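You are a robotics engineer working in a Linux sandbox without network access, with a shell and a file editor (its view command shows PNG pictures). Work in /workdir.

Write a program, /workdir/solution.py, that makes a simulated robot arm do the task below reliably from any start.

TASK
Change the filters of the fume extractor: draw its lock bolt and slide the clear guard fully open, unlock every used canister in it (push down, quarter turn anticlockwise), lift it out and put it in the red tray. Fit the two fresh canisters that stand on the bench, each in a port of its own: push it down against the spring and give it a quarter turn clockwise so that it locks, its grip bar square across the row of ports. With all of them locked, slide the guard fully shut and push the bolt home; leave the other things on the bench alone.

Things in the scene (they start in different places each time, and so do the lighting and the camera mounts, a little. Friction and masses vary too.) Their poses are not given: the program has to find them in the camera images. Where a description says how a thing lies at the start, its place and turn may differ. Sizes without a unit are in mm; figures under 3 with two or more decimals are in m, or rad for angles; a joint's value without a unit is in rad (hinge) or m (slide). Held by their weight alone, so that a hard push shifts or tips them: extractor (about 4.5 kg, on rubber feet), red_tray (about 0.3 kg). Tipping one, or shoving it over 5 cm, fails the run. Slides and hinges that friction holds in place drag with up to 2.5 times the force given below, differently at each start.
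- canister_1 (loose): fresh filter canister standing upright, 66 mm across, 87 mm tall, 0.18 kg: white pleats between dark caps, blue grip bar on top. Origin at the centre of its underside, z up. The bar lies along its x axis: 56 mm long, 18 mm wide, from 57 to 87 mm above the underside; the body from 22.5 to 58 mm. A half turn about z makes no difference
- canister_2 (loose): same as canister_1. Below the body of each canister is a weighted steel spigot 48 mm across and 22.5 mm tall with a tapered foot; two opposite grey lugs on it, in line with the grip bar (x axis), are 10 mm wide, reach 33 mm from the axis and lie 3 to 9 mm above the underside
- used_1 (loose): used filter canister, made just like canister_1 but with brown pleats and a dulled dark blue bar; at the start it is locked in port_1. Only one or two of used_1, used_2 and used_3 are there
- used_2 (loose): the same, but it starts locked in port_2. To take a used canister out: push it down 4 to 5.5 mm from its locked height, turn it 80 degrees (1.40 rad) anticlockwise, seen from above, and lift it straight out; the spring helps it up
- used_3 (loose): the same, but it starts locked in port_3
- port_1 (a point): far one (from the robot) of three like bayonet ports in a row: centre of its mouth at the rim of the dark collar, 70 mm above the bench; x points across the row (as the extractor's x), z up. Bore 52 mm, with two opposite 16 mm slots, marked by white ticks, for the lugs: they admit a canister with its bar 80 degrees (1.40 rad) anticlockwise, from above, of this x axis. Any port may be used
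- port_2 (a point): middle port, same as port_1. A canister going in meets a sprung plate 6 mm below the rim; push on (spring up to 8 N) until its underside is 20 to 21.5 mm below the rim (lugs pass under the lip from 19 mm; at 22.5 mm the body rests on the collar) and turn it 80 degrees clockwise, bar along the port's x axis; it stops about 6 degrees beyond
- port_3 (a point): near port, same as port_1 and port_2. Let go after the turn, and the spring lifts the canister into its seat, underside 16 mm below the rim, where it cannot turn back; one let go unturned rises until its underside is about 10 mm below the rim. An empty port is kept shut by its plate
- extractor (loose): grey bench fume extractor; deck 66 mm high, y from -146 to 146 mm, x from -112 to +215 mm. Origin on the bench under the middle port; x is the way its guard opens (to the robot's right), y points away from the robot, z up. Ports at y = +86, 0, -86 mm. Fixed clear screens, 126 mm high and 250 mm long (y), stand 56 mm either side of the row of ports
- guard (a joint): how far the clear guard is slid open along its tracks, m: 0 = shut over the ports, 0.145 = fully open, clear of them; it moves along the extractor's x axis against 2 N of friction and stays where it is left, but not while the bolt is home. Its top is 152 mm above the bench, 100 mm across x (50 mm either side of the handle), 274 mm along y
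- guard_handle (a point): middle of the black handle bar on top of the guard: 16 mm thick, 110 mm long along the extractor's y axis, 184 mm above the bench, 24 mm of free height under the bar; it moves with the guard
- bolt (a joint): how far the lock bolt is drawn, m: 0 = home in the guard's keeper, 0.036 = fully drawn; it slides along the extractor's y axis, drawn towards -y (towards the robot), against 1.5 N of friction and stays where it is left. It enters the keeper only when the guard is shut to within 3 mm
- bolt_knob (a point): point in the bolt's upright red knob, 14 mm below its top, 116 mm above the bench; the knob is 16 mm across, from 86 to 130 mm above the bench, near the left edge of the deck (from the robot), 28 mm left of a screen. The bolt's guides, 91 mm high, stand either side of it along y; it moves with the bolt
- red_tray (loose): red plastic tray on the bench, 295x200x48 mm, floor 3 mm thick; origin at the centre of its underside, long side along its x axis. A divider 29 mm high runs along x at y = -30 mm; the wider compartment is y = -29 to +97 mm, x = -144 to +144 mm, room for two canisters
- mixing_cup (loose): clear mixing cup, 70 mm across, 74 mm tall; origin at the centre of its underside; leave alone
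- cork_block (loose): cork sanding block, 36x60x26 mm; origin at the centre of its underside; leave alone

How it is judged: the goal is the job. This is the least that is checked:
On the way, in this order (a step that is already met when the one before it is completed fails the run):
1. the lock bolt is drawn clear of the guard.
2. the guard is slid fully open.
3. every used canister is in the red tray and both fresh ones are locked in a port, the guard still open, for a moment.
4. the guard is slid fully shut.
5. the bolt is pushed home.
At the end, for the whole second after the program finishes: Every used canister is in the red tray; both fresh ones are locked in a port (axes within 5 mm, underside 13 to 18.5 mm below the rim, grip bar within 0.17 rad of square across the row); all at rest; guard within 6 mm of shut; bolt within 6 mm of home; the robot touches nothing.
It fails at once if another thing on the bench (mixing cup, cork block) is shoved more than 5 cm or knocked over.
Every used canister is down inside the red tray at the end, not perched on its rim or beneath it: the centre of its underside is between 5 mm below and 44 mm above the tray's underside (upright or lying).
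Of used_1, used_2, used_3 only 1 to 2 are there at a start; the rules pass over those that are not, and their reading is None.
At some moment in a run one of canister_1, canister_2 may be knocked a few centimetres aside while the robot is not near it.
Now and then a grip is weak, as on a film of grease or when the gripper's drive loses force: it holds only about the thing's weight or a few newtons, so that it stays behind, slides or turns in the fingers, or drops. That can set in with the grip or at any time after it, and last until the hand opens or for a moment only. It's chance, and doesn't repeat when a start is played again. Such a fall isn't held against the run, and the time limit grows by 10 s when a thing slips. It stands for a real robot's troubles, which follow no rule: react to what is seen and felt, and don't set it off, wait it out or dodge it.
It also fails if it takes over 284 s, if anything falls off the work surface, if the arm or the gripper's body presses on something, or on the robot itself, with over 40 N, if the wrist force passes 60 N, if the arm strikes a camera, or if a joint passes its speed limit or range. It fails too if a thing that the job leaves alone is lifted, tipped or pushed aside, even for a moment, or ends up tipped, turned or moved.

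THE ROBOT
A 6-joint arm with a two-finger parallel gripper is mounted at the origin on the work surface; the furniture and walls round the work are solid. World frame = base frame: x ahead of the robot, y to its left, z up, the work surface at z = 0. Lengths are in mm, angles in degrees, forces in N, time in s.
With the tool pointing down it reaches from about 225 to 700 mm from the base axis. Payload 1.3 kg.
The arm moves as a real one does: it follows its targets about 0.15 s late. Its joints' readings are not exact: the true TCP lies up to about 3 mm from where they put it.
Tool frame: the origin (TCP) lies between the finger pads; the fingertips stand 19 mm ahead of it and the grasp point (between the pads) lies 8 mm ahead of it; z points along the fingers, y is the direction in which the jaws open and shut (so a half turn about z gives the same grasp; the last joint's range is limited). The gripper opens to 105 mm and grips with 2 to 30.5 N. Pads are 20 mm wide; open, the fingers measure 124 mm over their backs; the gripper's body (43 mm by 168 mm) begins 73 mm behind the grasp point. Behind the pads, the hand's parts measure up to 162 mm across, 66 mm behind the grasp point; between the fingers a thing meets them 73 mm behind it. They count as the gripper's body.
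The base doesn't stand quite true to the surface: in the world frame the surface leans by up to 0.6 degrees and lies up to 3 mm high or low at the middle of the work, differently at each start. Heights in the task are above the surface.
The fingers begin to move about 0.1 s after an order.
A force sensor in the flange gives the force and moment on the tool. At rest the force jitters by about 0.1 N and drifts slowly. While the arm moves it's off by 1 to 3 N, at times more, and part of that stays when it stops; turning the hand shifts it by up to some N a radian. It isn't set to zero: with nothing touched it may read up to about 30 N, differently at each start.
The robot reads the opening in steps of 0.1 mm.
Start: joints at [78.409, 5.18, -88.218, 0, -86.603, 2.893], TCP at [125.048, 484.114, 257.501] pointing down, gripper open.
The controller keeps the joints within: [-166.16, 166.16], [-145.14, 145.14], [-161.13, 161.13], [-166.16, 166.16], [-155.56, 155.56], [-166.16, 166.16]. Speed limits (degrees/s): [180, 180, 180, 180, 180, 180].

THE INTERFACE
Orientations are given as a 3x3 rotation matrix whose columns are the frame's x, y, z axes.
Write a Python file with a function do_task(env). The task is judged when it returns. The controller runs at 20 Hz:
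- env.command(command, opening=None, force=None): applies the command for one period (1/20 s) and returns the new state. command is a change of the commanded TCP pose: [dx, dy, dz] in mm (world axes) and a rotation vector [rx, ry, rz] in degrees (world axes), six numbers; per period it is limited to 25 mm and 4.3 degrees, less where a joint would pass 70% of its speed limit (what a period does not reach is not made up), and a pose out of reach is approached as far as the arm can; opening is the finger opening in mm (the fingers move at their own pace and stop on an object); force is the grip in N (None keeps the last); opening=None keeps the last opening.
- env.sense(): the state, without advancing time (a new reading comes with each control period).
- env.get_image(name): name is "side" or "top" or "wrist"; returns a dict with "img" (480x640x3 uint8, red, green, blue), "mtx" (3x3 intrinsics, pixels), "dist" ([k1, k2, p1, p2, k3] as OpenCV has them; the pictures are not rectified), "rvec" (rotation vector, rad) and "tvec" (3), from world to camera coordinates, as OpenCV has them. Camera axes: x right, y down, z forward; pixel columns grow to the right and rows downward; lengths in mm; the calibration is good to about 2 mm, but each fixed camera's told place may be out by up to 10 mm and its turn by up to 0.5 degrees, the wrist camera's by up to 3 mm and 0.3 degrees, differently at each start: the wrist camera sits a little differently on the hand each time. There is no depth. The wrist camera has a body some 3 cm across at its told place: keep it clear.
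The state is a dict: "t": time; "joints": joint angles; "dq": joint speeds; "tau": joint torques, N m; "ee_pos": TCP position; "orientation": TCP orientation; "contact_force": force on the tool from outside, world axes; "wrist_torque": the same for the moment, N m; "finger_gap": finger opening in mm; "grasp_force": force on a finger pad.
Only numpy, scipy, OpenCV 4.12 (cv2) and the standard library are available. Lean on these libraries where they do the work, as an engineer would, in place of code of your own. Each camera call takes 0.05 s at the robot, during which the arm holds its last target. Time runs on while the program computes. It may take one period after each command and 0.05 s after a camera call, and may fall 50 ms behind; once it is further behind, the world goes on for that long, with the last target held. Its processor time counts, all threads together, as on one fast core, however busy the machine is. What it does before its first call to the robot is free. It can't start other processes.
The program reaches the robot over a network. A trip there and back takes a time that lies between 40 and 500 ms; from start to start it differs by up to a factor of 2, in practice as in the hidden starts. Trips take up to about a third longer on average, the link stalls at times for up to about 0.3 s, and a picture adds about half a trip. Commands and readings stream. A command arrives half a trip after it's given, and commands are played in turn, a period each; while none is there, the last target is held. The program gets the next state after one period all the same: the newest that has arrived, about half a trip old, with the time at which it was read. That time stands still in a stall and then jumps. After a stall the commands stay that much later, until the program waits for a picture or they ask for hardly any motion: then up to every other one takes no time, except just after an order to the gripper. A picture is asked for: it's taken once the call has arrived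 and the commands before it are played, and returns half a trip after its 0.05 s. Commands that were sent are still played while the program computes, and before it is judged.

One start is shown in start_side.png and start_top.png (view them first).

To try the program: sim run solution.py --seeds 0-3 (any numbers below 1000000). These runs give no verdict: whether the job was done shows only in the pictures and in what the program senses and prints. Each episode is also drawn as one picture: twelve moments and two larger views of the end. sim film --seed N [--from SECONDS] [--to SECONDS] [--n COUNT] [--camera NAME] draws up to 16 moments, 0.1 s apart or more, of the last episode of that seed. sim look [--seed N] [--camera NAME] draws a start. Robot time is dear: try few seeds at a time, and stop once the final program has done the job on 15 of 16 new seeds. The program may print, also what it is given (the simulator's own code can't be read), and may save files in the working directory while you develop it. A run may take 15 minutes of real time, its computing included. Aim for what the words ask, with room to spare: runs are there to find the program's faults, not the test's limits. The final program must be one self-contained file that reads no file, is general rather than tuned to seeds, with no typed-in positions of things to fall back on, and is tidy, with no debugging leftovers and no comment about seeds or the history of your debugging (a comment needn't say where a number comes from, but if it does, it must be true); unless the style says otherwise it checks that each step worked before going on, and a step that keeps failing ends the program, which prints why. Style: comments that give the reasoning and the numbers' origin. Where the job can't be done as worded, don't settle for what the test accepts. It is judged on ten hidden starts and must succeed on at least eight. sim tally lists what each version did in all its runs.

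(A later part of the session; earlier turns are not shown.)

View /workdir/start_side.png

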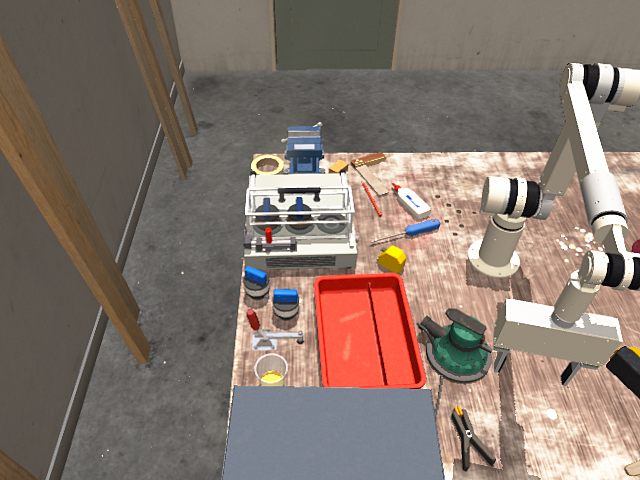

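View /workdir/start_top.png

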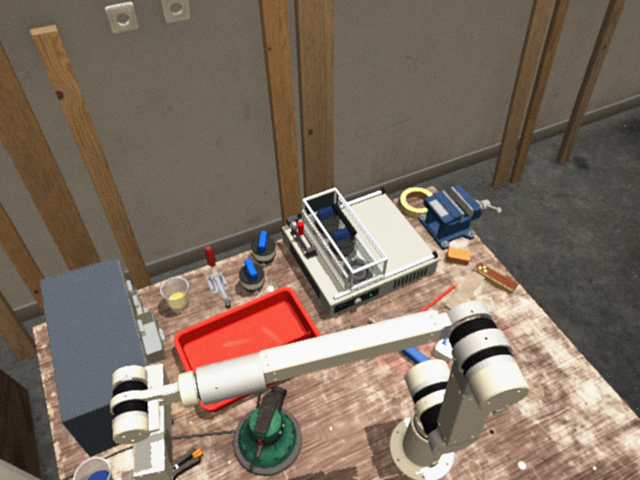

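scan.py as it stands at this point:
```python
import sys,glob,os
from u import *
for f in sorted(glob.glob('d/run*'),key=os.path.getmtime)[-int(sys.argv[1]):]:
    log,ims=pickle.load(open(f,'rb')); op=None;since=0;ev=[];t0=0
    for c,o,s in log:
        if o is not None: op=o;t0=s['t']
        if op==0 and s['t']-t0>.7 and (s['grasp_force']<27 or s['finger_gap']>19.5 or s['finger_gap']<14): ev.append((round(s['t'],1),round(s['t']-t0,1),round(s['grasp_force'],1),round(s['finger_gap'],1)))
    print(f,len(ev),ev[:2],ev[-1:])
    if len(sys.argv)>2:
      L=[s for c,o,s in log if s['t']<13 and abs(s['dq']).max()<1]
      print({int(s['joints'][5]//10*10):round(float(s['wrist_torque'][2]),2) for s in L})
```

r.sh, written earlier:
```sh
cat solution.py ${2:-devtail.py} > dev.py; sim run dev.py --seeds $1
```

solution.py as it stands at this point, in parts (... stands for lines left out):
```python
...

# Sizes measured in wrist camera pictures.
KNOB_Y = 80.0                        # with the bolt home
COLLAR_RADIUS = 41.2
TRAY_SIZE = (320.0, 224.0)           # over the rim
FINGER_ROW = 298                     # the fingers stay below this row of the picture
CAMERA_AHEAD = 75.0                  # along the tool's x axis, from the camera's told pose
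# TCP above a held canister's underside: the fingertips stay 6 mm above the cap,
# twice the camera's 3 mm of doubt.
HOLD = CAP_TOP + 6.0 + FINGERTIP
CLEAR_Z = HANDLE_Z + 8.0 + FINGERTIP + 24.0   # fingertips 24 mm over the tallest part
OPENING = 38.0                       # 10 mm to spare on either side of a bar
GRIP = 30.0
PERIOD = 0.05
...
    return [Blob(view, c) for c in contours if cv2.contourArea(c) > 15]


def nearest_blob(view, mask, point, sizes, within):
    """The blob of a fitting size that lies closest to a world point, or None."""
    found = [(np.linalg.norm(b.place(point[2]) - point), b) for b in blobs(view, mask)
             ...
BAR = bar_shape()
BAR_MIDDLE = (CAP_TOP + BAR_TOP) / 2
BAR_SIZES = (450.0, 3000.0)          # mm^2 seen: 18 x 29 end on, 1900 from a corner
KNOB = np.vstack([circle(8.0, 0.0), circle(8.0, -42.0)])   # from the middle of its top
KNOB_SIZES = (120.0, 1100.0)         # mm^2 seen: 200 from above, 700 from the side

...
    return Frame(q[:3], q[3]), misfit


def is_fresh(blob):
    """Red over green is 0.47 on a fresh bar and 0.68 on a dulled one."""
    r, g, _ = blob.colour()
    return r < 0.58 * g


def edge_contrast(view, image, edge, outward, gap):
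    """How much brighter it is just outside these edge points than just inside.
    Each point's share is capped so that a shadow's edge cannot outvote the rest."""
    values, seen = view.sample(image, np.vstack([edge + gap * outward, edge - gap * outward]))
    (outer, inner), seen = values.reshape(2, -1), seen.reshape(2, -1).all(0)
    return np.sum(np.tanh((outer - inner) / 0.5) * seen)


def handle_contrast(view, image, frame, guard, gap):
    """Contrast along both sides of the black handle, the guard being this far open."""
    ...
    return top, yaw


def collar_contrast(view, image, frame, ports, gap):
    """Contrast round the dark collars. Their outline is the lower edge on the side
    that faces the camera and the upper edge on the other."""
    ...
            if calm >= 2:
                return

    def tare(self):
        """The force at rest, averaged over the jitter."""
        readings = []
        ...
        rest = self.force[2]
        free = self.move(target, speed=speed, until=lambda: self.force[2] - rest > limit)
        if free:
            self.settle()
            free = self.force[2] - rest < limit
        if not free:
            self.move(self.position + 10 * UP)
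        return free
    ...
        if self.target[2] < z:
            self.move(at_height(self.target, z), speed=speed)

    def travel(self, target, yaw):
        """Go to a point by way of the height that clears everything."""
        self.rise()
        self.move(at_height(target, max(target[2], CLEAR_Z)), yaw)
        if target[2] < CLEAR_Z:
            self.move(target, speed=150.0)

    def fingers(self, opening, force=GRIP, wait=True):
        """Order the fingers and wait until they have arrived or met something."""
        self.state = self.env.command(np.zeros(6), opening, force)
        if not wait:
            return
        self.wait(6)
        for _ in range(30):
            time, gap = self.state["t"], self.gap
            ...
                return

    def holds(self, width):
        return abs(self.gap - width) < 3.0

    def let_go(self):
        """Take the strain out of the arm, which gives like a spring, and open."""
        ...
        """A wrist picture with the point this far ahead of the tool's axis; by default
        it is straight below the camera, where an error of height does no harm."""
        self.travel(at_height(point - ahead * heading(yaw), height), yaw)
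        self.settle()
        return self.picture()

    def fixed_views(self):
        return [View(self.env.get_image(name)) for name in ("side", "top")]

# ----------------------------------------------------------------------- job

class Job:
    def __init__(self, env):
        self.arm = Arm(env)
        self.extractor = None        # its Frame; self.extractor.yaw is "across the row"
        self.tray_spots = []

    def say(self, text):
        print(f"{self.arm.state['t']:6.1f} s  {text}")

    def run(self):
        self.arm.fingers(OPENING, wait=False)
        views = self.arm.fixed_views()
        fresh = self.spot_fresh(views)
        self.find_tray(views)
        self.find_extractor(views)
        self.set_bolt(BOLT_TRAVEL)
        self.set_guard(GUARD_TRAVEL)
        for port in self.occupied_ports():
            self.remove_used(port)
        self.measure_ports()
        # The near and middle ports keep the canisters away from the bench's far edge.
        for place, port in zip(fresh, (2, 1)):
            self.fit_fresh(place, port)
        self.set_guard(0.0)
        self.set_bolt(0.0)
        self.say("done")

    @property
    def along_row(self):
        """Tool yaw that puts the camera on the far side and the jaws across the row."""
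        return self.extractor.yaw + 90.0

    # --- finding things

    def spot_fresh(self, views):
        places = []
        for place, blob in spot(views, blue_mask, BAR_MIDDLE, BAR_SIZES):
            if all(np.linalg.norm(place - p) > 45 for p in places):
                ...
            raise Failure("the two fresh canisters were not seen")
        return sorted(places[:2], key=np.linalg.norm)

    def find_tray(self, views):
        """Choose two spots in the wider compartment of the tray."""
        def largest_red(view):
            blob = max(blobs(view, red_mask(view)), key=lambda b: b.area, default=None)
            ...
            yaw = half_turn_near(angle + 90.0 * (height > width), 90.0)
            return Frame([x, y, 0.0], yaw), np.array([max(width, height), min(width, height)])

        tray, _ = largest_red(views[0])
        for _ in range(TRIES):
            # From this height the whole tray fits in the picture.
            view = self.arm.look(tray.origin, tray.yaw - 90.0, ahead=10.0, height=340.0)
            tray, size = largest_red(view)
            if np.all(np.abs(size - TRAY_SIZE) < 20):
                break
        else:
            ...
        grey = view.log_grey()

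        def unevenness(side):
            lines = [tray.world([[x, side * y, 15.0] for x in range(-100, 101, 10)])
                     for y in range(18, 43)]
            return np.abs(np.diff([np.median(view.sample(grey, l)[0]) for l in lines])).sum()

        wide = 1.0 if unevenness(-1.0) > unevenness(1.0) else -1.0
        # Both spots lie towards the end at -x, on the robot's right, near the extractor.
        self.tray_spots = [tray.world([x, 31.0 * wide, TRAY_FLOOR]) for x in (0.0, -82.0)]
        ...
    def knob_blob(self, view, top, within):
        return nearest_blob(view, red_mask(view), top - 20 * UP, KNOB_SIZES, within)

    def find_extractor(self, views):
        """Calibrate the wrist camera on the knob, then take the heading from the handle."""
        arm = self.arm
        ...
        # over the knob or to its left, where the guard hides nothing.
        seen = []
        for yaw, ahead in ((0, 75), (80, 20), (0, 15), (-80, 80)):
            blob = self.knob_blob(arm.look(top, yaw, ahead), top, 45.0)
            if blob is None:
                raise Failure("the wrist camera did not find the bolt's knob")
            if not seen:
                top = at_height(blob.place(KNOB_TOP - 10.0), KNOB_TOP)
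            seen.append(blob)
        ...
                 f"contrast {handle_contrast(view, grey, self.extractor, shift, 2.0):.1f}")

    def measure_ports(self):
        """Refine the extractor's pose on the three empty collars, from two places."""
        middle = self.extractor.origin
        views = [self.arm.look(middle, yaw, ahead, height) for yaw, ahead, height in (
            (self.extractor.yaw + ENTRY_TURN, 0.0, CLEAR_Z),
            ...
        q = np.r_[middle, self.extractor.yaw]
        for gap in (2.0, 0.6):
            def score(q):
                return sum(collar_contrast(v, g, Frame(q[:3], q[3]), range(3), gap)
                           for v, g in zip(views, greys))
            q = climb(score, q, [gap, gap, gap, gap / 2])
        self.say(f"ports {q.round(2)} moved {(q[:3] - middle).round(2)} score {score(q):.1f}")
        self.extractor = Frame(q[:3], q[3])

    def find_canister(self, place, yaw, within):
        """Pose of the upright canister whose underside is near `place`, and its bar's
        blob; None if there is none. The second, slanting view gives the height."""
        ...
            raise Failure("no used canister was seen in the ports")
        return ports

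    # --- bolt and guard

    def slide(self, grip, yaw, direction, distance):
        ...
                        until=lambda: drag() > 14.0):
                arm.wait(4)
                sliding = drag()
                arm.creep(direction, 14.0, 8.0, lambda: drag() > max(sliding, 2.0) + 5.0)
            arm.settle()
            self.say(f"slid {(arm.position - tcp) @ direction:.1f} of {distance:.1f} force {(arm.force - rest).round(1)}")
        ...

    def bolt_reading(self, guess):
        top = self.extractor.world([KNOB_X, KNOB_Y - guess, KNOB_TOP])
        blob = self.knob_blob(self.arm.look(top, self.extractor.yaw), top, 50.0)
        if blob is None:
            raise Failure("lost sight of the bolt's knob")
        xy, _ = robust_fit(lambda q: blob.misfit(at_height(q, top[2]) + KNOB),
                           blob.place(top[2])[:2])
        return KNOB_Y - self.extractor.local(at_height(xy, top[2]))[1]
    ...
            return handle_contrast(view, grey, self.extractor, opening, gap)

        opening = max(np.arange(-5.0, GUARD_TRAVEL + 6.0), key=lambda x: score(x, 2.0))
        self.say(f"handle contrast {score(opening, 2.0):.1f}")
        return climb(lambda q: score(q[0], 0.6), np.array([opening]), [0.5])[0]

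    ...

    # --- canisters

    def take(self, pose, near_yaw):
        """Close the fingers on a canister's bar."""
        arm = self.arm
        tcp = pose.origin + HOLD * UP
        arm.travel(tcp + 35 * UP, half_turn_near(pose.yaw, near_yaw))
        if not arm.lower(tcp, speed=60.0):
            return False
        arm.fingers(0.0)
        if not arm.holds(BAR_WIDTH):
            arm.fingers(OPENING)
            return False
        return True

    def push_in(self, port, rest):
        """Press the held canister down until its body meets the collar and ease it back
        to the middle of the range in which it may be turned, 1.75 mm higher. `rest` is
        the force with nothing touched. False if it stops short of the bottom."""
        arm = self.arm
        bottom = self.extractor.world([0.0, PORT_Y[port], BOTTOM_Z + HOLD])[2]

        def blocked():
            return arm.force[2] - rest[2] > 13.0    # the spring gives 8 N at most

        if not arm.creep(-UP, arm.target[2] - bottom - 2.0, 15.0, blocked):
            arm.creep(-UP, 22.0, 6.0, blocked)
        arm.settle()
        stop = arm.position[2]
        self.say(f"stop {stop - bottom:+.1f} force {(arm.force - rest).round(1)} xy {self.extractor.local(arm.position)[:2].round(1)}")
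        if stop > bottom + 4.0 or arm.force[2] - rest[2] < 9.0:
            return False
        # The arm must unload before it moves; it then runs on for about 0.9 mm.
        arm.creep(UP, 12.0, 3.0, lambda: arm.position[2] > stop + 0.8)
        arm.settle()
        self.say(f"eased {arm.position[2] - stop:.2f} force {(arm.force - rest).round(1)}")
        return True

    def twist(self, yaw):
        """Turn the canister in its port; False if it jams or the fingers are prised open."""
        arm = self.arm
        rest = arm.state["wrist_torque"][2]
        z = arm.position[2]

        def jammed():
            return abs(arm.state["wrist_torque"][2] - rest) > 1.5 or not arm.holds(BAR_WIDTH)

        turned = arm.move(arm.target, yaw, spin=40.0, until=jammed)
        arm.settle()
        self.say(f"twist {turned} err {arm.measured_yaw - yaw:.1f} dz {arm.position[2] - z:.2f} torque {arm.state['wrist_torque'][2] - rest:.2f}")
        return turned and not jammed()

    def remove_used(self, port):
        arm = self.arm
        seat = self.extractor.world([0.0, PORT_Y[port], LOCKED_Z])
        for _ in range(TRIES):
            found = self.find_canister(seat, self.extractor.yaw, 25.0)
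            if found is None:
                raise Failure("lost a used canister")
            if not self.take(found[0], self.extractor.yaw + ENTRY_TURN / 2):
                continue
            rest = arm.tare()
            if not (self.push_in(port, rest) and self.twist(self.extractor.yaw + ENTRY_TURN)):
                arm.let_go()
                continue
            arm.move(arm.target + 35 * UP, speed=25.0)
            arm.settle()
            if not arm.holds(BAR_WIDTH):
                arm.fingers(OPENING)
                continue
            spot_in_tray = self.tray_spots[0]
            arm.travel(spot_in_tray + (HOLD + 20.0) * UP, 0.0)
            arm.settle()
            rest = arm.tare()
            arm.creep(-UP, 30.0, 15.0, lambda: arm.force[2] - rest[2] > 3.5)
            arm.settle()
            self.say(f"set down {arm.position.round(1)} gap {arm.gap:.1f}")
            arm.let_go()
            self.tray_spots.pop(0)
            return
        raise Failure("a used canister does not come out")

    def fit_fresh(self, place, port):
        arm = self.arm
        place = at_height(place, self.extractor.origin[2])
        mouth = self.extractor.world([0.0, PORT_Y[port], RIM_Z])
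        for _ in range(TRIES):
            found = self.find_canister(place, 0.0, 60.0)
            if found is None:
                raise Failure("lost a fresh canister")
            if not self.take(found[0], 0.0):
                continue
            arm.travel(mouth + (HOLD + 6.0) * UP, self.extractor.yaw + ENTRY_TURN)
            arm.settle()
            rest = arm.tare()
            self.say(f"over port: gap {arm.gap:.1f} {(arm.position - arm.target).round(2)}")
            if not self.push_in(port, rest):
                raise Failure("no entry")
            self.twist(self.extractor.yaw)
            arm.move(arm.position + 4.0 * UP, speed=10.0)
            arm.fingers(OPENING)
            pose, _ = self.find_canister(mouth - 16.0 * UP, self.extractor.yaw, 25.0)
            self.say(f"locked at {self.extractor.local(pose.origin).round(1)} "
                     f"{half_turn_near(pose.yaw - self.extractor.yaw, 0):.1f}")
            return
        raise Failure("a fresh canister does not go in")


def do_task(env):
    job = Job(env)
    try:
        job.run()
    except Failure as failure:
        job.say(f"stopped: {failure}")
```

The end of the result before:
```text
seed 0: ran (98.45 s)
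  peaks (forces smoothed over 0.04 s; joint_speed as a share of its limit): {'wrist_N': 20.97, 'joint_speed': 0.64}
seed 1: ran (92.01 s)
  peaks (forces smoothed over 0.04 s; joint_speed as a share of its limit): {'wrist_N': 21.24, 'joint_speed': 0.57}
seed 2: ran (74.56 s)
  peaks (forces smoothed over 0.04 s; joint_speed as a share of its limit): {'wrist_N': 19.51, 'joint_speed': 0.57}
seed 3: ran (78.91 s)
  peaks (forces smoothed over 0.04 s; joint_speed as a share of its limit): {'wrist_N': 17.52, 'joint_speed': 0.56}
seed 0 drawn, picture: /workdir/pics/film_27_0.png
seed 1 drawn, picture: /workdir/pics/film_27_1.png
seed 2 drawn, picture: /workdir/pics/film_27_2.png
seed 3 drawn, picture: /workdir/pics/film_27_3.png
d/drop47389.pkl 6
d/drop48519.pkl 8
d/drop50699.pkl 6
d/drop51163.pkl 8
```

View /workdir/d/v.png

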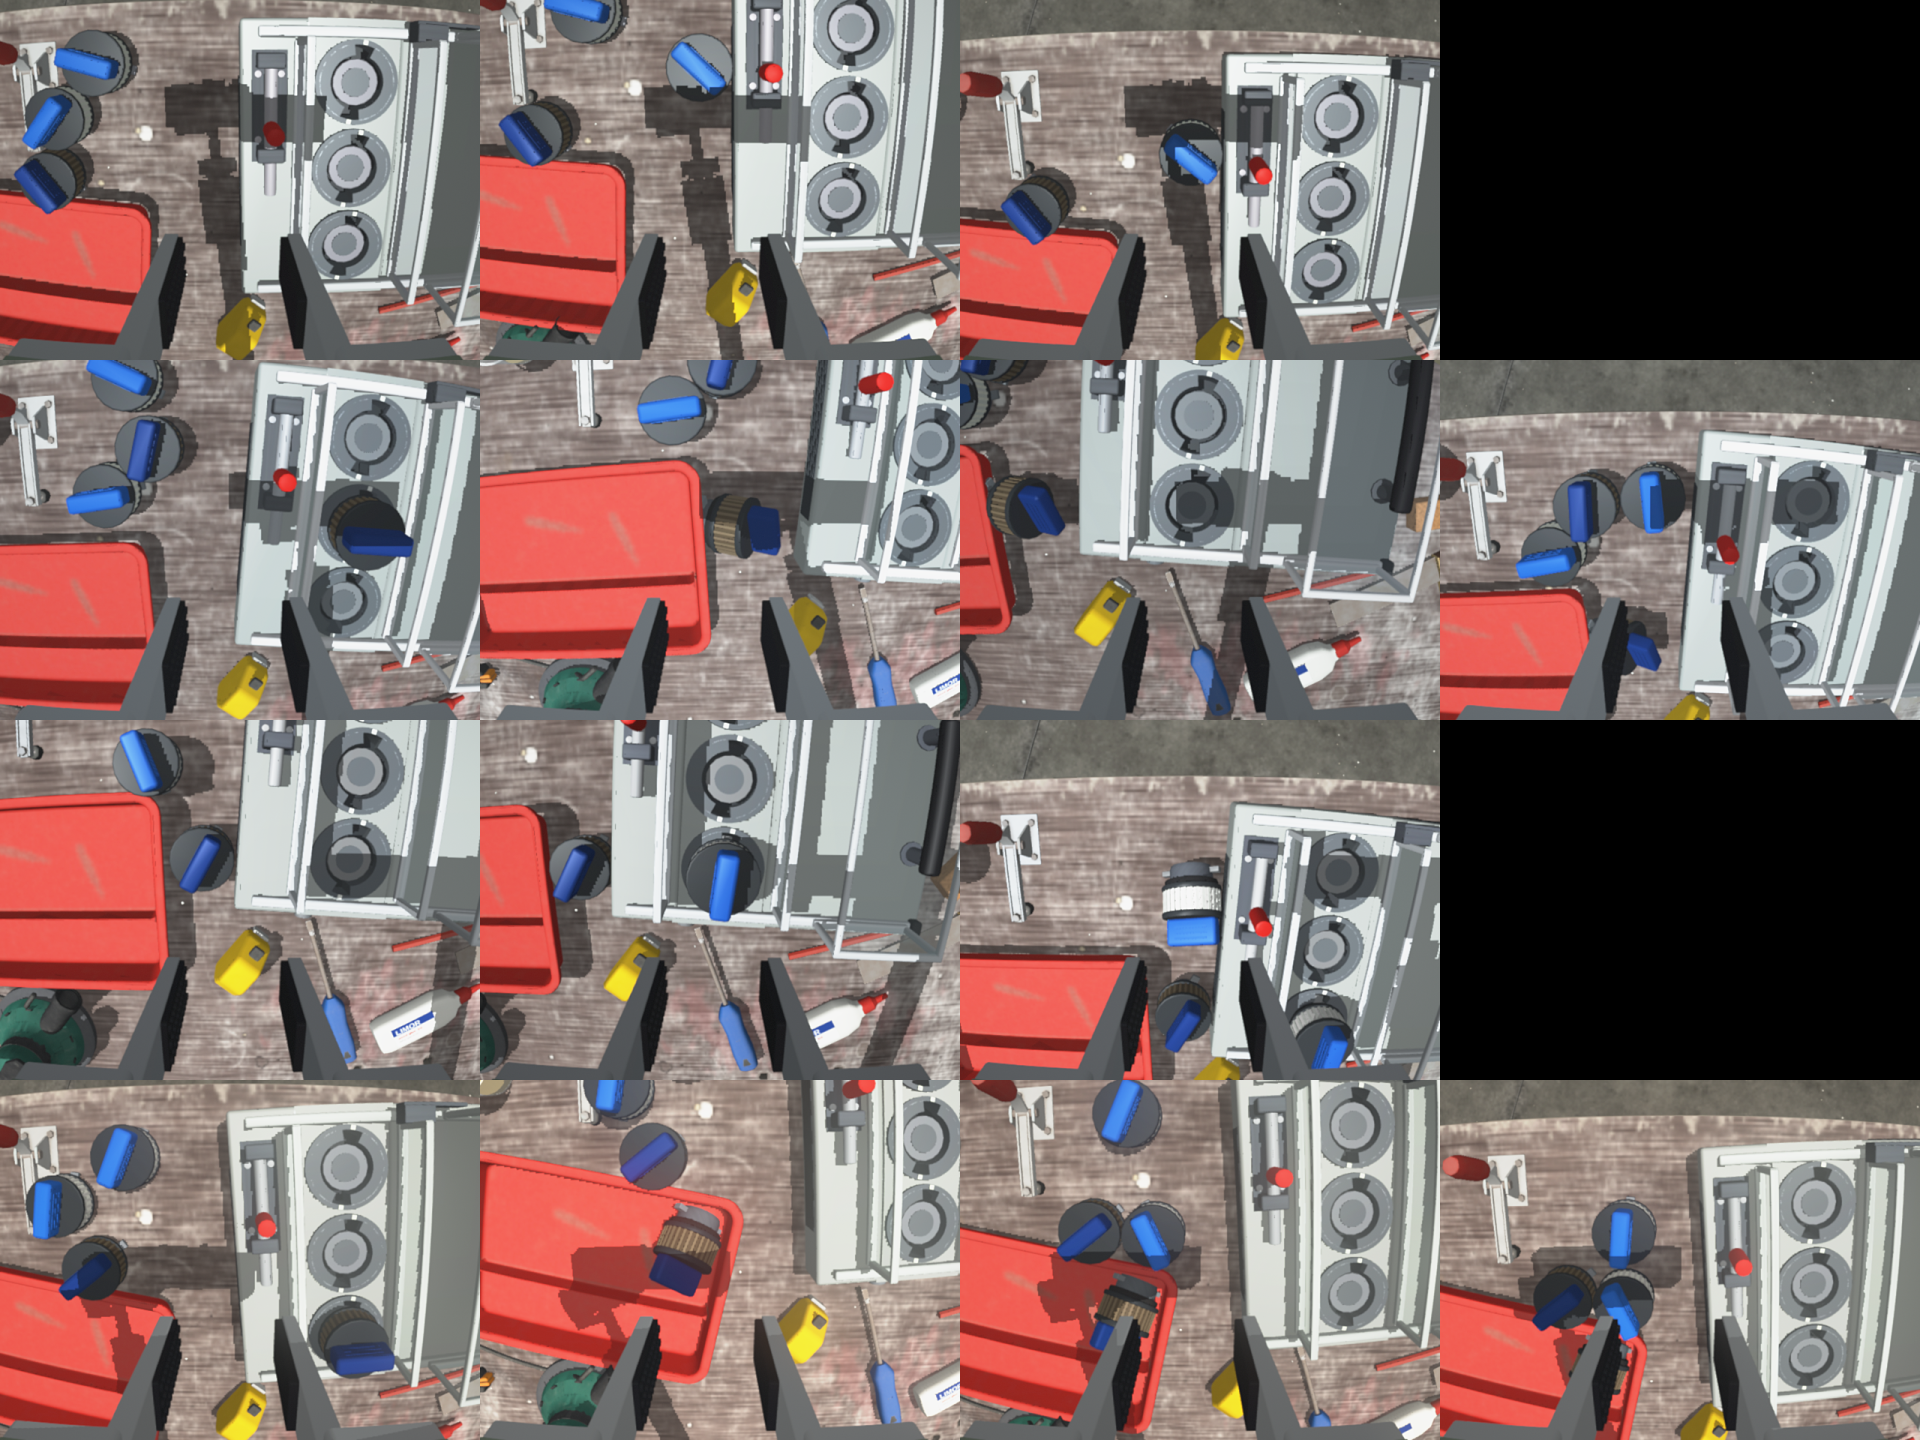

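```bash
cd /workdir; cat > t3.py <<'E'
from solution import *
import pickle,glob
np.set_printoptions(precision=2,suppress=True,linewidth=150)
for f in sorted(glob.glob('d/run*')):
    log,ims=pickle.load(open(f,'rb'));v=[View(i[2]) for i in ims[:2]];top,_=spot_knob(v)
    seen=[]
    for n,t,im in ims[3:7]:
        w=View(im,np.zeros(6));seen.append(nearest_blob(w,red_mask(w),top-20*UP,KNOB_SIZES,45))
    doubt=np.array([1.7]*3+[.17]*3)
    for free in (0,1):
        def res(q):
            for b in seen:b.view.correct(q[4:10])
            K=np.vstack([circle(8+free*q[11],0),circle(8+free*q[11],-42+free*q[10])])
            return np.concatenate([b.misfit(q[:3]+K)-q[3] for b in seen]+[q[4:10]/doubt,q[10:]*.05])
        q,m=robust_fit(res,np.r_[top,np.zeros(9)]);print(q,round(m,2))
E
python3 t3.py
```

```text
[598.83  -2.47 128.76   1.24  -0.7    1.3    0.27   0.19   0.11  -0.01   0.     0.  ] 0.34
[598.81  -2.52 127.62   3.52  -0.7    0.28   0.08  -0.05   0.11   0.01   3.07   1.13] 0.24
[582.74   6.71 127.53   1.02   1.4    0.01   0.01   0.26   0.09  -0.03   0.     0.  ] 0.34
[582.71   6.71 126.53   1.4    1.45  -1.06  -0.23  -0.     0.08  -0.01   4.6    0.3 ] 0.27
[605.47  28.21 125.32   0.86  -1.64   3.05   0.35   0.17   0.12  -0.25   0.     0.  ] 0.25
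[605.47  28.23 124.26   0.78  -1.62   2.06   0.32  -0.06   0.11  -0.27   4.59   0.08] 0.27
[586.01 -10.98 126.3    0.83  -1.56  -0.88  -0.2    0.25   0.09  -0.1    0.     0.  ] 0.29
[586.   -11.01 125.32  -0.76  -1.41  -1.63  -0.28   0.07   0.06  -0.14   3.95  -0.63] 0.29
[588.15  -2.33 125.79   0.68  -0.22   0.84   0.21   0.17   0.02  -0.22   0.     0.  ] 0.23
[588.14  -2.33 124.97  -1.43  -0.24   0.18   0.06   0.     0.02  -0.19   4.67  -0.84] 0.18
[591.32   2.42 130.92   0.87  -1.61   1.94   0.32   0.51   0.12  -0.04   0.     0.  ] 0.27
[591.31   2.43 130.2   -0.25  -1.51  -0.03  -0.     0.01   0.09  -0.04   6.01  -0.39] 0.25
[593.7  -12.86 129.48   0.62  -1.49   1.06   0.24   0.65   0.16  -0.11   0.     0.  ] 0.3
[593.71 -12.86 128.83  -0.33  -1.49  -1.36  -0.26   0.04   0.16  -0.12   6.24  -0.32] 0.25
```

```bash
cd /workdir; cp solution.py v1.py; python3 - <<'E'
s=open('solution.py').read()
def rep(a,b):
    global s
    assert s.count(a)==1,a
    s=s.replace(a,b)
def between(a,b,new):
    global s
    i=s.index(a);j=s.index(b,i);s=s[:i]+new+s[j:]
rep("circle(8.0, -42.0)])   # from the middle of its top","circle(8.0, -KNOB_SHOWN)])   # origin at its top")
rep("COLLAR_RADIUS = 41.2\n","KNOB_SHOWN = 37.5                    # the length of it that shows above the bolt\nCOLLAR_RADIUS = 41.2\n")
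rep("FINGERTIP + 24.0   # fingertips 24 mm over the tallest part","FINGERTIP + 29.0   # fingertips 29 mm over the handle")
between("def nearest_blob(","def spot(",'''def blobs_near(view, mask, point, sizes, within):
    """The blobs of a fitting size near a world point, the closest first."""
    found = [(np.linalg.norm(b.place(point[2]) - point), b) for b in blobs(view, mask)
             if sizes[0] < b.size(point[2]) < sizes[1] and b.valid.mean() > 0.5]
    return [blob for distance, blob in sorted(found, key=lambda f: f[0]) if distance < within]


''')
between("def is_fresh(","def edge_contrast(",'''def is_fresh(blob):
    """Green lies 0.37 of the way from red to blue on a fresh bar and 0.26 on a used
    one, in shadow and in glare alike."""
    r, g, b = blob.colour()
    return g - r > 0.315 * (b - r)


def bars_near(view, underside, within, fresh):
    """The grip bars of fresh or used canisters that stand near a point."""
    found = blobs_near(view, blue_mask(view), underside + BAR_MIDDLE * UP, BAR_SIZES, within)
    return [blob for blob in found if is_fresh(blob) == fresh]


''')
rep('''    def tare(self):''','''    def sync(self):
        """Take the pose at rest in free air for the commanded one: the controller does
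        not make up motion that it could not follow, and the first reading has sagged."""
        self.wait(8)
        self.target, self.yaw = self.position, self.measured_yaw

    def tare(self):''')
between("    def travel(","    def fingers(",'''    def travel(self, target, yaw):
        """Go to a point by way of the height that clears everything, and come to rest."""
        self.rise()
        self.move(at_height(target, max(target[2], CLEAR_Z)), yaw)
        if target[2] < CLEAR_Z:
            self.move(target, speed=150.0)
        self.settle()
        if np.linalg.norm(self.position - target) + abs(self.measured_yaw - yaw) > 2.0:
            self.sync()
            self.move(target, yaw, speed=100.0)
            self.settle()

''')
rep('''        return abs(self.gap - width) < 3.0
''','''        return abs(self.gap - width) < 2.0

    def holds_firmly(self, width):
        return self.holds(width) and self.state["grasp_force"] > 0.8 * GRIP
''')
rep('''yaw)
        self.settle()
        return self.picture()''','''yaw)
        return self.picture()''')
between("class Job:","    @property\n    def along_row",'''class Job:
    def __init__(self, env):
        self.arm = Arm(env)
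        self.extractor = None        # Frame; its yaw is the heading across the row
        self.tray = None             # Frame
        self.wide_side = 1.0         # sign of y in the tray's wider compartment
        self.in_tray = []            # where the used canisters are, in the tray's frame
        self.taken = set()           # ports that hold a locked canister

    def say(self, text):
        print(f"{self.arm.state['t']:6.1f} s  {text}")

    def run(self):
        self.arm.fingers(OPENING, wait=False)
        views = self.arm.fixed_views()
        fresh_places = spot_fresh(views)
        self.find_tray(views)
        self.arm.sync()
        self.find_extractor(views)
        self.set_bolt(BOLT_TRAVEL)
        self.set_guard(GUARD_TRAVEL)
        self.find_used()
        for port in sorted(self.taken):
            self.remove_used(port)
        self.measure_ports()
        # The near and middle ports keep the canisters away from the bench's far edge.
        for place, port in zip(fresh_places, (2, 1)):
            self.fit_fresh(at_height(place, self.extractor.origin[2]), port)
        self.set_guard(0.0)
        self.set_bolt(0.0)
        self.say("done")

    def port(self, index, z):
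        return self.extractor.world([0.0, PORT_Y[index], z])

''')
between("    def spot_fresh(self","    def find_tray",'')
rep('''def collar_contrast(''','''def spot_fresh(views):
    """Rough places of the two fresh canisters, the nearer first. Of the blue things of
    a bar's size and height they are the most vivid."""
    found = spot(views, blue_mask, BAR_MIDDLE, BAR_SIZES)
    places = []
    for place, _ in sorted(found, key=lambda f: -np.ptp(f[1].colour())):
        if all(np.linalg.norm(place - p) > 45 for p in places):
            places.append(place)
    if len(places) < 2:
        raise Failure("the two fresh canisters were not seen")
    return sorted(places[:2], key=np.linalg.norm)


def collar_contrast(''')
rep('''"""Choose two spots in the wider compartment of the tray."""''','''"""Find the tray and which of its compartments is the wider."""''')
rep('''        tray, _ = largest_red(views[0])
        for _ in range(TRIES):
            # From this height the whole tray fits in the picture.
            view = self.arm.look(tray.origin, tray.yaw - 90.0, ahead=10.0, height=340.0)
            tray, size = largest_red(view)
''','''        self.tray, _ = largest_red(views[0])
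        for _ in range(TRIES):
            view = self.tray_view()
            self.tray, size = largest_red(view)
''')
rep("lines = [tray.world(","lines = [self.tray.world(")
between("        wide = 1.0 if","    def find_extractor",'''        self.wide_side = 1.0 if unevenness(-1.0) > unevenness(1.0) else -1.0
        self.say(f"tray at {self.tray.origin.round()}, size {size.round()}, wide side {self.wide_side}")

    def tray_view(self):
        return self.arm.look(self.tray.origin, self.tray.yaw - 90.0, 0.0, SURVEY_Z)

    def knob_blob(self, top, yaw, ahead=CAMERA_AHEAD):
        view = self.arm.look(top, yaw, ahead)
        found = blobs_near(view, red_mask(view), top - KNOB_SHOWN / 2 * UP, KNOB_SIZES, 50.0)
        if not found:
            raise Failure("the wrist camera does not see the bolt's knob")
        return found[0]

''')
rep('''            blob = self.knob_blob(arm.look(top, yaw, ahead), top, 45.0)
            if blob is None:
                raise Failure("the wrist camera did not find the bolt's knob")
''','''            blob = self.knob_blob(top, yaw, ahead)
''')
rep('''        blob = self.knob_blob(self.arm.look(top, self.extractor.yaw), top, 50.0)
        if blob is None:
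            raise Failure("lost sight of the bolt's knob")
''','''        blob = self.knob_blob(top, self.extractor.yaw)
''')
rep("OPENING = 38.0 ","SURVEY_Z = 340.0                     # from here the whole tray fits in a picture\nOPENING = 38.0 ")
rep("Frame(q[:3], q[3]), range(3), gap)","Frame(q[:3], q[3]), empty, gap)")
rep('''on the three empty collars, from two places."""
''','''on the empty collars, from two places."""
        empty = [i for i in range(3) if i not in self.taken]
''')
between("    def find_canister(","    # --- bolt and guard",'''    def find_used(self):
        view = self.arm.look(self.extractor.origin, self.extractor.yaw, 50.0, CLEAR_Z + 30.0)
        mask = blue_mask(view)
        self.taken = {i for i in range(3) if blobs_near(
            view, mask, self.port(i, LOCKED_Z + BAR_MIDDLE), BAR_SIZES, 25.0)}
        if not self.taken:
            raise Failure("no used canister was seen in the ports")
        self.say(f"used canisters in ports {[i + 1 for i in sorted(self.taken)]}")

    def is_settled(self, place, fresh):
        """Whether a canister seen here is one that need not be fetched."""
        if any(np.linalg.norm((place - self.port(i, 0.0))[:2]) < 30.0 for i in self.taken):
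            return True
        return not fresh and any(np.linalg.norm(self.tray.local(place)[:2] - p) < 30.0
                                 for p in self.in_tray)

    def measure_canister(self, place, fresh, yaw):
        """Pose of the upright canister whose underside is near `place`, or None.
        The second, slanting view gives the height."""
        seen = []
        for ahead in (CAMERA_AHEAD - 10.0, 15.0):
            found = bars_near(self.arm.look(place, yaw, ahead), place, 50.0, fresh)
            if not found:
                return None
            seen.append(found[0])
            pose, misfit = fit_canister(seen, place[2])
            place = at_height(pose.origin, place[2])
        self.say(f"canister {pose.origin.round(1)} yaw {pose.yaw:.1f} misfit {misfit:.2f} colour {found[0].colour()}")
        return pose if misfit < 1.2 and not self.is_settled(pose.origin, fresh) else None

    def locate(self, place, fresh):
        """Pose of the canister last known at `place`. If it has been knocked aside or
        has fallen, look for it from higher up, round about and nearer and farther."""
        near_ports = abs(self.extractor.local(place)[0]) < 56.0
        pose = self.measure_canister(place, fresh, self.extractor.yaw if near_ports else 0.0)
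        if pose:
            return pose
        self.say("the canister is not where it was: searching")
        for step in (0.0, -170.0, 110.0):
            middle = at_height(place, self.extractor.origin[2]) + step * heading(0.0)
            middle[:2] *= np.clip(np.hypot(*middle[:2]), 330.0, 620.0) / np.hypot(*middle[:2])
            view = self.arm.look(middle, 0.0, 10.0, SURVEY_Z)
            for blob in bars_near(view, middle, 300.0, fresh):
                x, y, _ = self.extractor.local(blob.place(DECK_Z + BAR_MIDDLE))
                z = middle[2] + (DECK_Z if -112 < x < 215 and abs(y) < 146 else 0.0)
                sighting = at_height(blob.place(z + BAR_MIDDLE), z)
                if not self.is_settled(sighting, fresh):
                    pose = self.measure_canister(sighting, fresh, 0.0)
                    if pose:
                        return pose
        raise Failure(f"a {'fresh' if fresh else 'used'} canister was not found standing")

''')
rep("14.0, 8.0, lambda: drag() > max(sliding, 2.0) + 5.0)","14.0, 6.0, lambda: drag() > max(sliding, 2.0) + 4.5)")
between("    def take(self","def do_task",'''    def take(self, pose, near_yaw):
        """Close the fingers on a canister's bar; if the grip feels weak, do so afresh."""
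        arm = self.arm
        tcp = pose.origin + HOLD * UP
        arm.travel(tcp + 35 * UP, half_turn_near(pose.yaw, near_yaw))
        if not arm.lower(tcp, speed=60.0):
            return False
        for _ in range(2):
            arm.fingers(0.0)
            arm.wait(3)
            if arm.holds_firmly(BAR_WIDTH):
                return True
            self.say("poor grip")
            arm.fingers(OPENING)
        return False

    def bar_end(self):
        """Row of the wrist picture at which the held bar ends. It changes by about a
        pixel for each mm that the canister slides down in the fingers."""
        view = self.arm.picture()
        column = round(view.mtx[0, 2])
        blue = blue_mask(view)[:FINGER_ROW + 60, column - 12:column + 13].mean(axis=1) > 0.5
        return np.flatnonzero(~blue).max(initial=0)

    def still_held(self, bar_end):
        shift = self.bar_end() - bar_end
        self.say(f"bar end {bar_end} shift {shift} gap {self.arm.gap:.1f} force {self.arm.state['grasp_force']:.0f}")
        return self.arm.holds(BAR_WIDTH) and abs(shift) <= 5

    def set_down(self, limit):
        """Lower the canister until it meets something, and let go."""
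        arm = self.arm
        if arm.holds(BAR_WIDTH):
            rest = arm.tare()
            arm.creep(-UP, limit, 12.0,
                      lambda: arm.force[2] - rest[2] > 4.0 or not arm.holds(BAR_WIDTH))
            arm.settle()
        arm.let_go()

    def lift(self, height, speed):
        """Lift the canister a little, where a slip does no harm. Returns bar_end() if it
        came along; otherwise leaves it there and returns None."""
        arm = self.arm
        bar_end = self.bar_end()
        arm.move(arm.target + height * UP, speed=speed)
        arm.settle()
        if self.still_held(bar_end) and arm.holds_firmly(BAR_WIDTH):
            return bar_end
        self.say("the canister slips")
        self.set_down(height)
        return None

    def carry(self, place, yaw):
        """Bring the canister above a place; False, having stopped, if it falls."""
        arm = self.arm

        def lost():
            return not arm.holds(BAR_WIDTH)

        if (arm.move(at_height(arm.target, CLEAR_Z), speed=150.0, until=lost)
                and arm.move(at_height(place, CLEAR_Z), yaw, speed=200.0, until=lost)):
            arm.settle()
        if not lost():
            return True
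        self.say("the canister fell")
        arm.rise()
        arm.fingers(OPENING)
        return False

    def put(self, place, yaw):
        """Stand the canister at a place. It may have slid 23 mm down in the fingers."""
        if self.carry(place, yaw):
            self.arm.lower(place + (HOLD + 25.0) * UP, speed=120.0)
            self.set_down(40.0)

    def push_in(self, port):
        """Press the held canister down until its body meets the collar, then ease it
        back into the range in which it may be turned, 1 to 2.5 mm higher."""
        arm = self.arm
        rest = arm.tare()
        bottom = self.port(port, BOTTOM_Z + HOLD)[2]

        def blocked():
            return arm.force[2] - rest[2] > 12.0    # the spring gives 8 N at most

        # Slowly over the last of the way, and on for as far as the fingers can slip.
        if not (arm.creep(-UP, arm.target[2] - bottom - 3.0, 15.0, blocked)
                or arm.creep(-UP, 24.0, 5.0, blocked)):
            return False
        arm.settle()
        stop = arm.position[2]
        self.say(f"stop {stop - bottom:+.1f} force {(arm.force - rest).round(1)} xy {self.extractor.local(arm.position)[:2].round(1)}")
        if stop > bottom + 9.0:      # lugs that miss their slots stop 19.5 mm short
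            return False
        arm.move(at_height(arm.target, stop + 1.75), speed=10.0)
        arm.wait(10)
        arm.settle()
        self.say(f"eased {arm.position[2] - stop:.2f} force {(arm.force - rest).round(1)}")
        self.stop = stop
        return arm.holds(BAR_WIDTH)

    def twist(self, yaw):
        """Turn the canister in its port. If it jams, the bar prises the fingers open."""
        arm = self.arm
        zs = []
        arm.move(arm.target, yaw, spin=40.0, until=lambda: zs.append(arm.position[2] - self.stop) or not arm.holds(BAR_WIDTH))
        arm.settle()
        self.say(f"twist err {arm.measured_yaw - yaw:.1f} z {np.round(zs[::6], 1)} gap {arm.gap:.1f}")
        return arm.holds(BAR_WIDTH) and abs(arm.measured_yaw - yaw) < 3.0

    def is_in_port(self, pose, port):
        """Down in the bore: unturned it rises to 10 mm below the rim, and with its lugs
        on the collar it stays 3 mm below."""
        x, y, z = self.extractor.local(pose.origin)
        return np.hypot(x, y - PORT_Y[port]) < 5.0 and z < RIM_Z - 6.5

    def is_locked(self, pose, port):
        z = self.extractor.local(pose.origin)[2]
        askew = half_turn_near(pose.yaw - self.extractor.yaw, 0.0)
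        self.say(f"pose {self.extractor.local(pose.origin).round(1)} {askew:.1f}")
        return self.is_in_port(pose, port) and z < LOCKED_Z + 4.5 and abs(askew) < 5.0

    def free_tray_spot(self):
        """A spot in the wider compartment, clear of what is there. They are tried from
        the tray's middle towards the extractor's end, which is at -x."""
        spots = [np.array([x, 31.0 * self.wide_side]) for x in (0.0, -85.0, 85.0)]
        best = max(spots, key=lambda s: min([80.0] + [np.linalg.norm(s - p) for p in self.in_tray]))
        return self.tray.world(at_height(best, TRAY_FLOOR + self.extractor.origin[2]))

    def one_more_in_tray(self):
        floor = self.tray.origin + TRAY_FLOOR * UP
        places = [self.tray.local(blob.place(BAR_MIDDLE))[:2]
                  for blob in bars_near(self.tray_view(), floor, 200.0, fresh=False)]
        # Inside the walls with room for the body beside the bar.
        places = [p for p in places if np.all(np.abs(p) < np.array(TRAY_SIZE) / 2 - 25.0)]
        self.say(f"in tray {np.round(places).tolist()}")
        if len(places) <= len(self.in_tray):
            return False
        self.in_tray = places
        return True

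    def remove_used(self, port):
        arm = self.arm
        self.taken.remove(port)
        place = self.port(port, LOCKED_Z)
        for _ in range(TRIES):
            pose = self.locate(place, fresh=False)
            place, in_port = pose.origin, self.is_in_port(pose, port)
            if not self.take(pose, self.extractor.yaw + ENTRY_TURN / 2 if in_port else 0.0):
                continue
            if in_port and not (self.push_in(port)
                                and self.twist(self.extractor.yaw + ENTRY_TURN)
                                and arm.holds_firmly(BAR_WIDTH)):
                arm.let_go()
                continue
            if self.lift(28.0, 25.0) is None:
                continue
            self.put(self.free_tray_spot(), 0.0)
            place = at_height(arm.position, self.extractor.origin[2])
            if self.one_more_in_tray():
                self.say(f"the canister from port {port + 1} is in the tray")
                return
        raise Failure(f"the used canister in port {port + 1} does not get to the tray")

    def insert(self, pose, port):
        """Take a fresh canister to a port and press it in. If that fails the hand ends
        up empty, with the canister stood back where it was if it has not fallen."""
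        arm = self.arm
        bar_end = self.lift(12.0, 30.0) if self.take(pose, 0.0) else None
        if bar_end is None:
            return False
        yaw, mouth = arm.yaw, self.port(port, RIM_Z + HOLD + 5.0)
        if not self.carry(mouth, self.extractor.yaw + ENTRY_TURN):
            return False
        if self.still_held(bar_end) and arm.lower(mouth, speed=100.0) and self.push_in(port):
            return True
        self.say("the canister does not go in")
        if arm.holds(BAR_WIDTH):
            self.put(pose.origin, yaw)
        else:
            arm.let_go()
        return False

    def fit_fresh(self, place, port):
        arm = self.arm
        pose = self.locate(place, fresh=True)
        for _ in range(TRIES):
            if self.is_in_port(pose, port):
                pressed = (self.take(pose, self.extractor.yaw + ENTRY_TURN / 2)
                           and self.push_in(port))
            else:
                pressed = self.insert(pose, port)
            if pressed and self.twist(self.extractor.yaw):
                arm.move(arm.target + 3.5 * UP, speed=10.0)   # most of the way to its seat
                arm.settle()
            arm.let_go()
            over_port = np.linalg.norm((arm.position - self.port(port, 0.0))[:2]) < 20.0
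            place = at_height(arm.position, self.extractor.origin[2] + LOCKED_Z * over_port)
            pose = self.locate(place, fresh=True)
            if self.is_locked(pose, port):
                self.taken.add(port)
                self.say(f"a fresh canister is locked in port {port + 1}")
                return
            if not pressed and not self.is_in_port(pose, port):
                self.measure_ports()
        raise Failure(f"a fresh canister does not lock in port {port + 1}")


''')
open('solution.py','w').write(s)
E
time sh r.sh 1,3,5,6 | grep -v -e 'handle con' -e drawn, ; python3 scan.py 4
```

```text
seed 1: ran (65.5 s, 0.06 s of it while the program computed)
  peaks (forces smoothed over 0.04 s; joint_speed as a share of its limit): {'wrist_N': 17.68, 'joint_speed': 0.57}
  printed:
    log 1688
       2.4 s  tray at [386. 266.   0.], size [317. 222.], wide side -1.0
      11.5 s  knob [582.7   6.7 126.6], mount error [ 1.37 -0.96 -0.22  0.02  0.1  -0.03], bleed 0.75 misfit 0.30
      13.0 s  extractor [509.1 -83.   -3.4], yaw -85.78 shift 0.08 contrast 62.9
      19.0 s  slid 36.7 of 36.0 force [14.5 -3.7 -2.7]
      21.4 s  bolt drawn 35.8 mm
      29.2 s  slid 145.6 of 145.0 force [-2.5 10.5  7.4]
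      31.5 s  guard open 145.9 mm
      34.2 s  used canisters in ports [1, 3]
      36.7 s  canister [595.1 -76.8  54.2] yaw 94.4 misfit 0.49 colour [ 55.  82. 159.]
      41.5 s  stop +3.6 force [-7.3  1.1 15.1] xy [ 0.4 87. ]
      43.1 s  eased 0.19 force [ 2.1 -0.2  5.3]
      45.5 s  twist err -0.1 z [0.2 0.2 0.1 0.1 0.2 0.2 0.3] gap 17.8
      47.1 s  bar end 253 shift 0 gap 17.8 force 30
      57.2 s  in tray []
      58.8 s  the canister is not where it was: searching
      63.9 s  stopped: a used canister was not found standing
seed 3: ran (150.55 s, 0.17 s of it while the program computed)
  peaks (forces smoothed over 0.04 s; joint_speed as a share of its limit): {'wrist_N': 16.59, 'joint_speed': 0.57}
  printed:
    log 5455
       2.3 s  tray at [375. 287.   0.], size [315. 221.], wide side -1.0
      11.5 s  knob [588.2  -2.3 125. ], mount error [-0.22 -0.02 -0.   -0.04  0.02 -0.18], bleed 0.41 misfit 0.24
      13.0 s  extractor [509.7 -87.7  -5. ], yaw -88.99 shift 0.16 contrast 64.8
      18.5 s  slid 36.6 of 36.0 force [14.4  0.3 -4.2]
      21.1 s  bolt drawn 36.0 mm
      28.7 s  slid 145.5 of 145.0 force [-2.7  9.2  4. ]
      31.0 s  guard open 145.8 mm
      33.6 s  used canisters in ports [1]
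      36.1 s  canister [595.2 -86.2  50.2] yaw 91.1 misfit 0.32 colour [27. 38. 70.]
      42.1 s  stop -4.1 force [-5.7  0.8 13.7] xy [ 0.1 86.3]
      43.6 s  eased 0.09 force [ 2.6 -0.4  6.2]
      46.0 s  twist err -0.1 z [0.1 0.1 0.1 0.1 0.1 0.1 0. ] gap 17.9
      50.7 s  canister [592.5 -86.2  56.9] yaw 173.0 misfit 0.30 colour [26. 38. 70.]
      57.3 s  stop +2.1 force [-5.8  2.8 14.2] xy [ 0.2 83.8]
      58.9 s  eased 0.18 force [2.6 0.5 5.6]
      59.3 s  twist err 0.2 z [0.2] gap 17.8
      61.4 s  bar end 251 shift -1 gap 17.8 force 30
      71.9 s  in tray [[2.0, -34.0]]
      71.9 s  the canister from port 1 is in the tray
      76.0 s  ports [509.82 -87.78  -3.33 -89.07] moved [ 0.12 -0.06  1.65] score 96.1
      79.4 s  canister [547.  168.4  -3.4] yaw 2.3 misfit 0.20 colour [ 34.  65. 117.]
      83.9 s  bar end 251 shift 0 gap 17.8 force 30
      87.2 s  bar end 251 shift 0 gap 17.8 force 30
      92.2 s  stop -1.0 force [-5.6  2.7 16.1] xy [  0.2 -85.3]
      93.6 s  eased 0.10 force [ 2.  -0.3  9.4]
      96.0 s  twist err 0.2 z [0.1 0.1 0.  0.  0.1 0.1 0.2] gap 17.8
     100.5 s  canister [426.1 -89.5  49.3] yaw 91.8 misfit 0.23 colour [28. 54. 97.]
     100.5 s  pose [  0.3 -83.7  52.6] 0.8
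     100.5 s  a fresh canister is locked in port 3
     103.0 s  the canister is not where it was: searching
     107.5 s  canister [613.3 171.4  -2.3] yaw 75.3 misfit 0.35 colour [ 34.  65. 117.]
     113.2 s  bar end 249 shift 0 gap 17.8 force 30
     116.6 s  bar end 249 shift 0 gap 17.8 force 30
     121.6 s  stop +0.1 force [-4.9  1.4 14.4] xy [0.2 0.9]
     123.0 s  eased 0.03 force [2.6 0.5 8.9]
     125.4 s  twist err 0.1 z [0.  0.  0.  0.1 0.1 0.1 0.1] gap 17.8
     129.6 s  canister [512.1 -87.9  50.1] yaw 91.6 misfit 0.34 colour [29. 55. 99.]
     129.6 s  pose [ 0.1  2.3 53.4] 0.7
     129.6 s  a fresh canister is locked in port 2
     137.6 s  slid 145.4 of 145.0 force [-1.7 -9.3  6.1]
     139.9 s  guard open 0.4 mm
     146.2 s  slid 35.8 of 36.0 force [-10.3  -2.9   9.1]
     148.8 s  bolt drawn 0.3 mm
     148.8 s  done
seed 5: ran (126.59 s, 0.17 s of it while the program computed)
  peaks (forces smoothed over 0.04 s; joint_speed as a share of its limit): {'wrist_N': 18.15, 'joint_speed': 0.57}
  printed:
    log 2595
       2.2 s  tray at [375. 246.   0.], size [317. 222.], wide side -1.0
      10.9 s  knob [605.5  28.2 124.4], mount error [-1.5   2.21  0.32 -0.03  0.11 -0.35], bleed 0.62 misfit 0.24
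      12.3 s  extractor [523.  -53.4  -5.6], yaw -91.72 shift 0.51 contrast 73.1
      17.9 s  slid 36.7 of 36.0 force [14.4  0.  -2.8]
      20.2 s  bolt drawn 36.0 mm
      27.5 s  slid 145.9 of 145.0 force [ 2.9 10.1  0.6]
      29.7 s  guard open 146.2 mm
      32.2 s  used canisters in ports [2]
      34.2 s  canister [522.9 -53.4  49.4] yaw 88.3 misfit 0.37 colour [ 44.  71. 140.]
      39.3 s  stop +1.1 force [-8.   1.4 14.7] xy [0.  0.3]
      40.8 s  eased 0.05 force [1.2 0.4 6.1]
      43.1 s  twist err -0.1 z [0.  0.  0.1 0.1 0.1 0.2 0.2] gap 17.8
      44.7 s  bar end 244 shift 0 gap 17.8 force 30
      54.2 s  in tray [[0.0, -33.0]]
      54.2 s  the canister from port 2 is in the tray
      58.1 s  ports [522.72 -53.22  -4.37 -91.76] moved [-0.29  0.15  1.22] score 113.8
      61.5 s  canister [539.9 151.3  -1.1] yaw 73.9 misfit 0.31 colour [ 35.  72. 137.]
      67.0 s  bar end 241 shift 0 gap 17.8 force 30
      70.2 s  bar end 241 shift 0 gap 17.8 force 30
      74.5 s  stop +2.3 force [-5.8  2.4 14.7] xy [  0.  -85.1]
      75.8 s  eased 0.15 force [1.6 1.1 8.8]
      78.2 s  twist err 0.1 z [0.2 0.1 0.1 0.1 0.1 0.1 0.1] gap 17.8
      82.3 s  canister [436.9 -51.5  50.3] yaw 88.4 misfit 0.33 colour [ 54. 121. 229.]
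      82.3 s  pose [  1.  -85.8  54.6] 0.2
      82.3 s  a fresh canister is locked in port 3
      85.8 s  canister [617.3 154.5  -2.6] yaw 141.7 misfit 0.31 colour [ 38.  76. 141.]
      90.7 s  bar end 246 shift 0 gap 17.8 force 30
      93.7 s  bar end 246 shift -1 gap 17.8 force 30
      98.3 s  stop +0.9 force [-6.4  1.3 15.7] xy [0.1 0.6]
      99.7 s  eased 0.04 force [1.5 0.4 9.7]
     102.1 s  twist err 0.2 z [ 0.  0.  0. -0.  0.  0.  0.] gap 17.8
     106.2 s  canister [521.9 -52.7  49.5] yaw 88.7 misfit 0.35 colour [ 52. 116. 223.]
     106.2 s  pose [-0.5 -0.9 53.9] 0.4
     106.2 s  a fresh canister is locked in port 2
     114.0 s  slid 144.8 of 145.0 force [ -4.1 -10.    8.8]
     116.3 s  guard open 1.1 mm
     122.8 s  slid 36.2 of 36.0 force [-10.2  -3.4   8.3]
     125.1 s  bolt drawn -0.2 mm
     125.1 s  done
seed 6: ran (128.92 s, 0.17 s of it while the program computed)
  peaks (forces smoothed over 0.04 s; joint_speed as a share of its limit): {'wrist_N': 17.29, 'joint_speed': 0.57}
  printed:
    log 5971
       2.3 s  tray at [377. 229.   0.], size [321. 225.], wide side -1.0
      11.2 s  knob [591.3   2.4 130.8], mount error [-1.38  0.13  0.04  0.04  0.06 -0.05], bleed 0.75 misfit 0.26
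      12.7 s  extractor [509.8 -80.1   0.8], yaw -91.02 shift 0.20 contrast 75.6
      18.5 s  slid 36.9 of 36.0 force [15.3 -0.3 -3.1]
      21.1 s  bolt drawn 36.1 mm
      28.6 s  slid 145.7 of 145.0 force [2.  9.5 3.7]
      30.7 s  guard open 146.0 mm
      33.3 s  used canisters in ports [3]
      35.8 s  canister [423.7 -79.   56.5] yaw 89.0 misfit 0.31 colour [ 34.  54. 108.]
      40.7 s  stop +1.8 force [-6.5  1.3 14.6] xy [  0.7 -85. ]
      42.2 s  eased 0.12 force [ 2.1 -0.1  5. ]
      44.7 s  twist err -0.1 z [0.1 0.1 0.1 0.1 0.1 0.1 0.1] gap 17.8
      46.4 s  bar end 253 shift -1 gap 17.8 force 30
      56.1 s  in tray [[1.0, -33.0]]
      56.1 s  the canister from port 3 is in the tray
      60.0 s  ports [508.82 -80.54   2.31 -90.95] moved [-0.97 -0.43  1.46] score 123.6
      63.1 s  canister [533.5 109.7   2.9] yaw 38.4 misfit 0.29 colour [ 54. 121. 231.]
      67.9 s  bar end 250 shift 0 gap 17.8 force 30
      70.8 s  bar end 250 shift 0 gap 17.8 force 30
      75.1 s  stop +2.0 force [-3.5  1.3 13.7] xy [  0.2 -84.4]
      76.5 s  eased 0.12 force [ 1.8 -0.   8.1]
      78.9 s  twist err 0.1 z [0.1 0.1 0.1 0.1 0.2 0.2 0.2] gap 17.8
      83.1 s  canister [422.7 -79.1  56.8] yaw 89.0 misfit 0.31 colour [ 38.  81. 161.]
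      83.1 s  pose [ -0.  -86.1  54.4] -0.0
      83.1 s  a fresh canister is locked in port 3
      86.7 s  canister [635.5 201.9   2. ] yaw 66.9 misfit 0.26 colour [ 59. 131. 240.]
      92.1 s  bar end 250 shift 0 gap 17.8 force 30
      95.4 s  bar end 250 shift 0 gap 17.8 force 30
     100.0 s  stop +1.1 force [-3.8  2.3 15.4] xy [0.1 1.2]
     101.4 s  eased 0.10 force [2.4 0.5 9.9]
     103.8 s  twist err 0.0 z [0.1 0.1 0.1 0.1 0.1 0.2 0.2] gap 17.8
     107.9 s  canister [508.3 -81.8  56. ] yaw 89.0 misfit 0.27 colour [ 38.  81. 161.]
     107.9 s  pose [ 1.3 -0.5 53.7] -0.0
     107.9 s  a fresh canister is locked in port 2
     116.0 s  slid 145.6 of 145.0 force [ -3.  -10.5   6.2]
     118.3 s  guard open 0.2 mm
     125.0 s  slid 36.9 of 36.0 force [-12.4  -3.4   9.6]
     127.4 s  bolt drawn -0.9 mm
     127.4 s  done
4 run
d/run1688.pkl 0 [] []
d/run2595.pkl 0 [] []
d/run5971.pkl 0 [] []
d/run5455.pkl 134 [(39.5, 0.9, 23.2, 17.9), (39.5, 0.9, 13.3, 17.9)] [(46.1, 7.5, 12.7, 17.9)]

real	2m39.164s
user	0m0.032s
sys	0m0.025s
```

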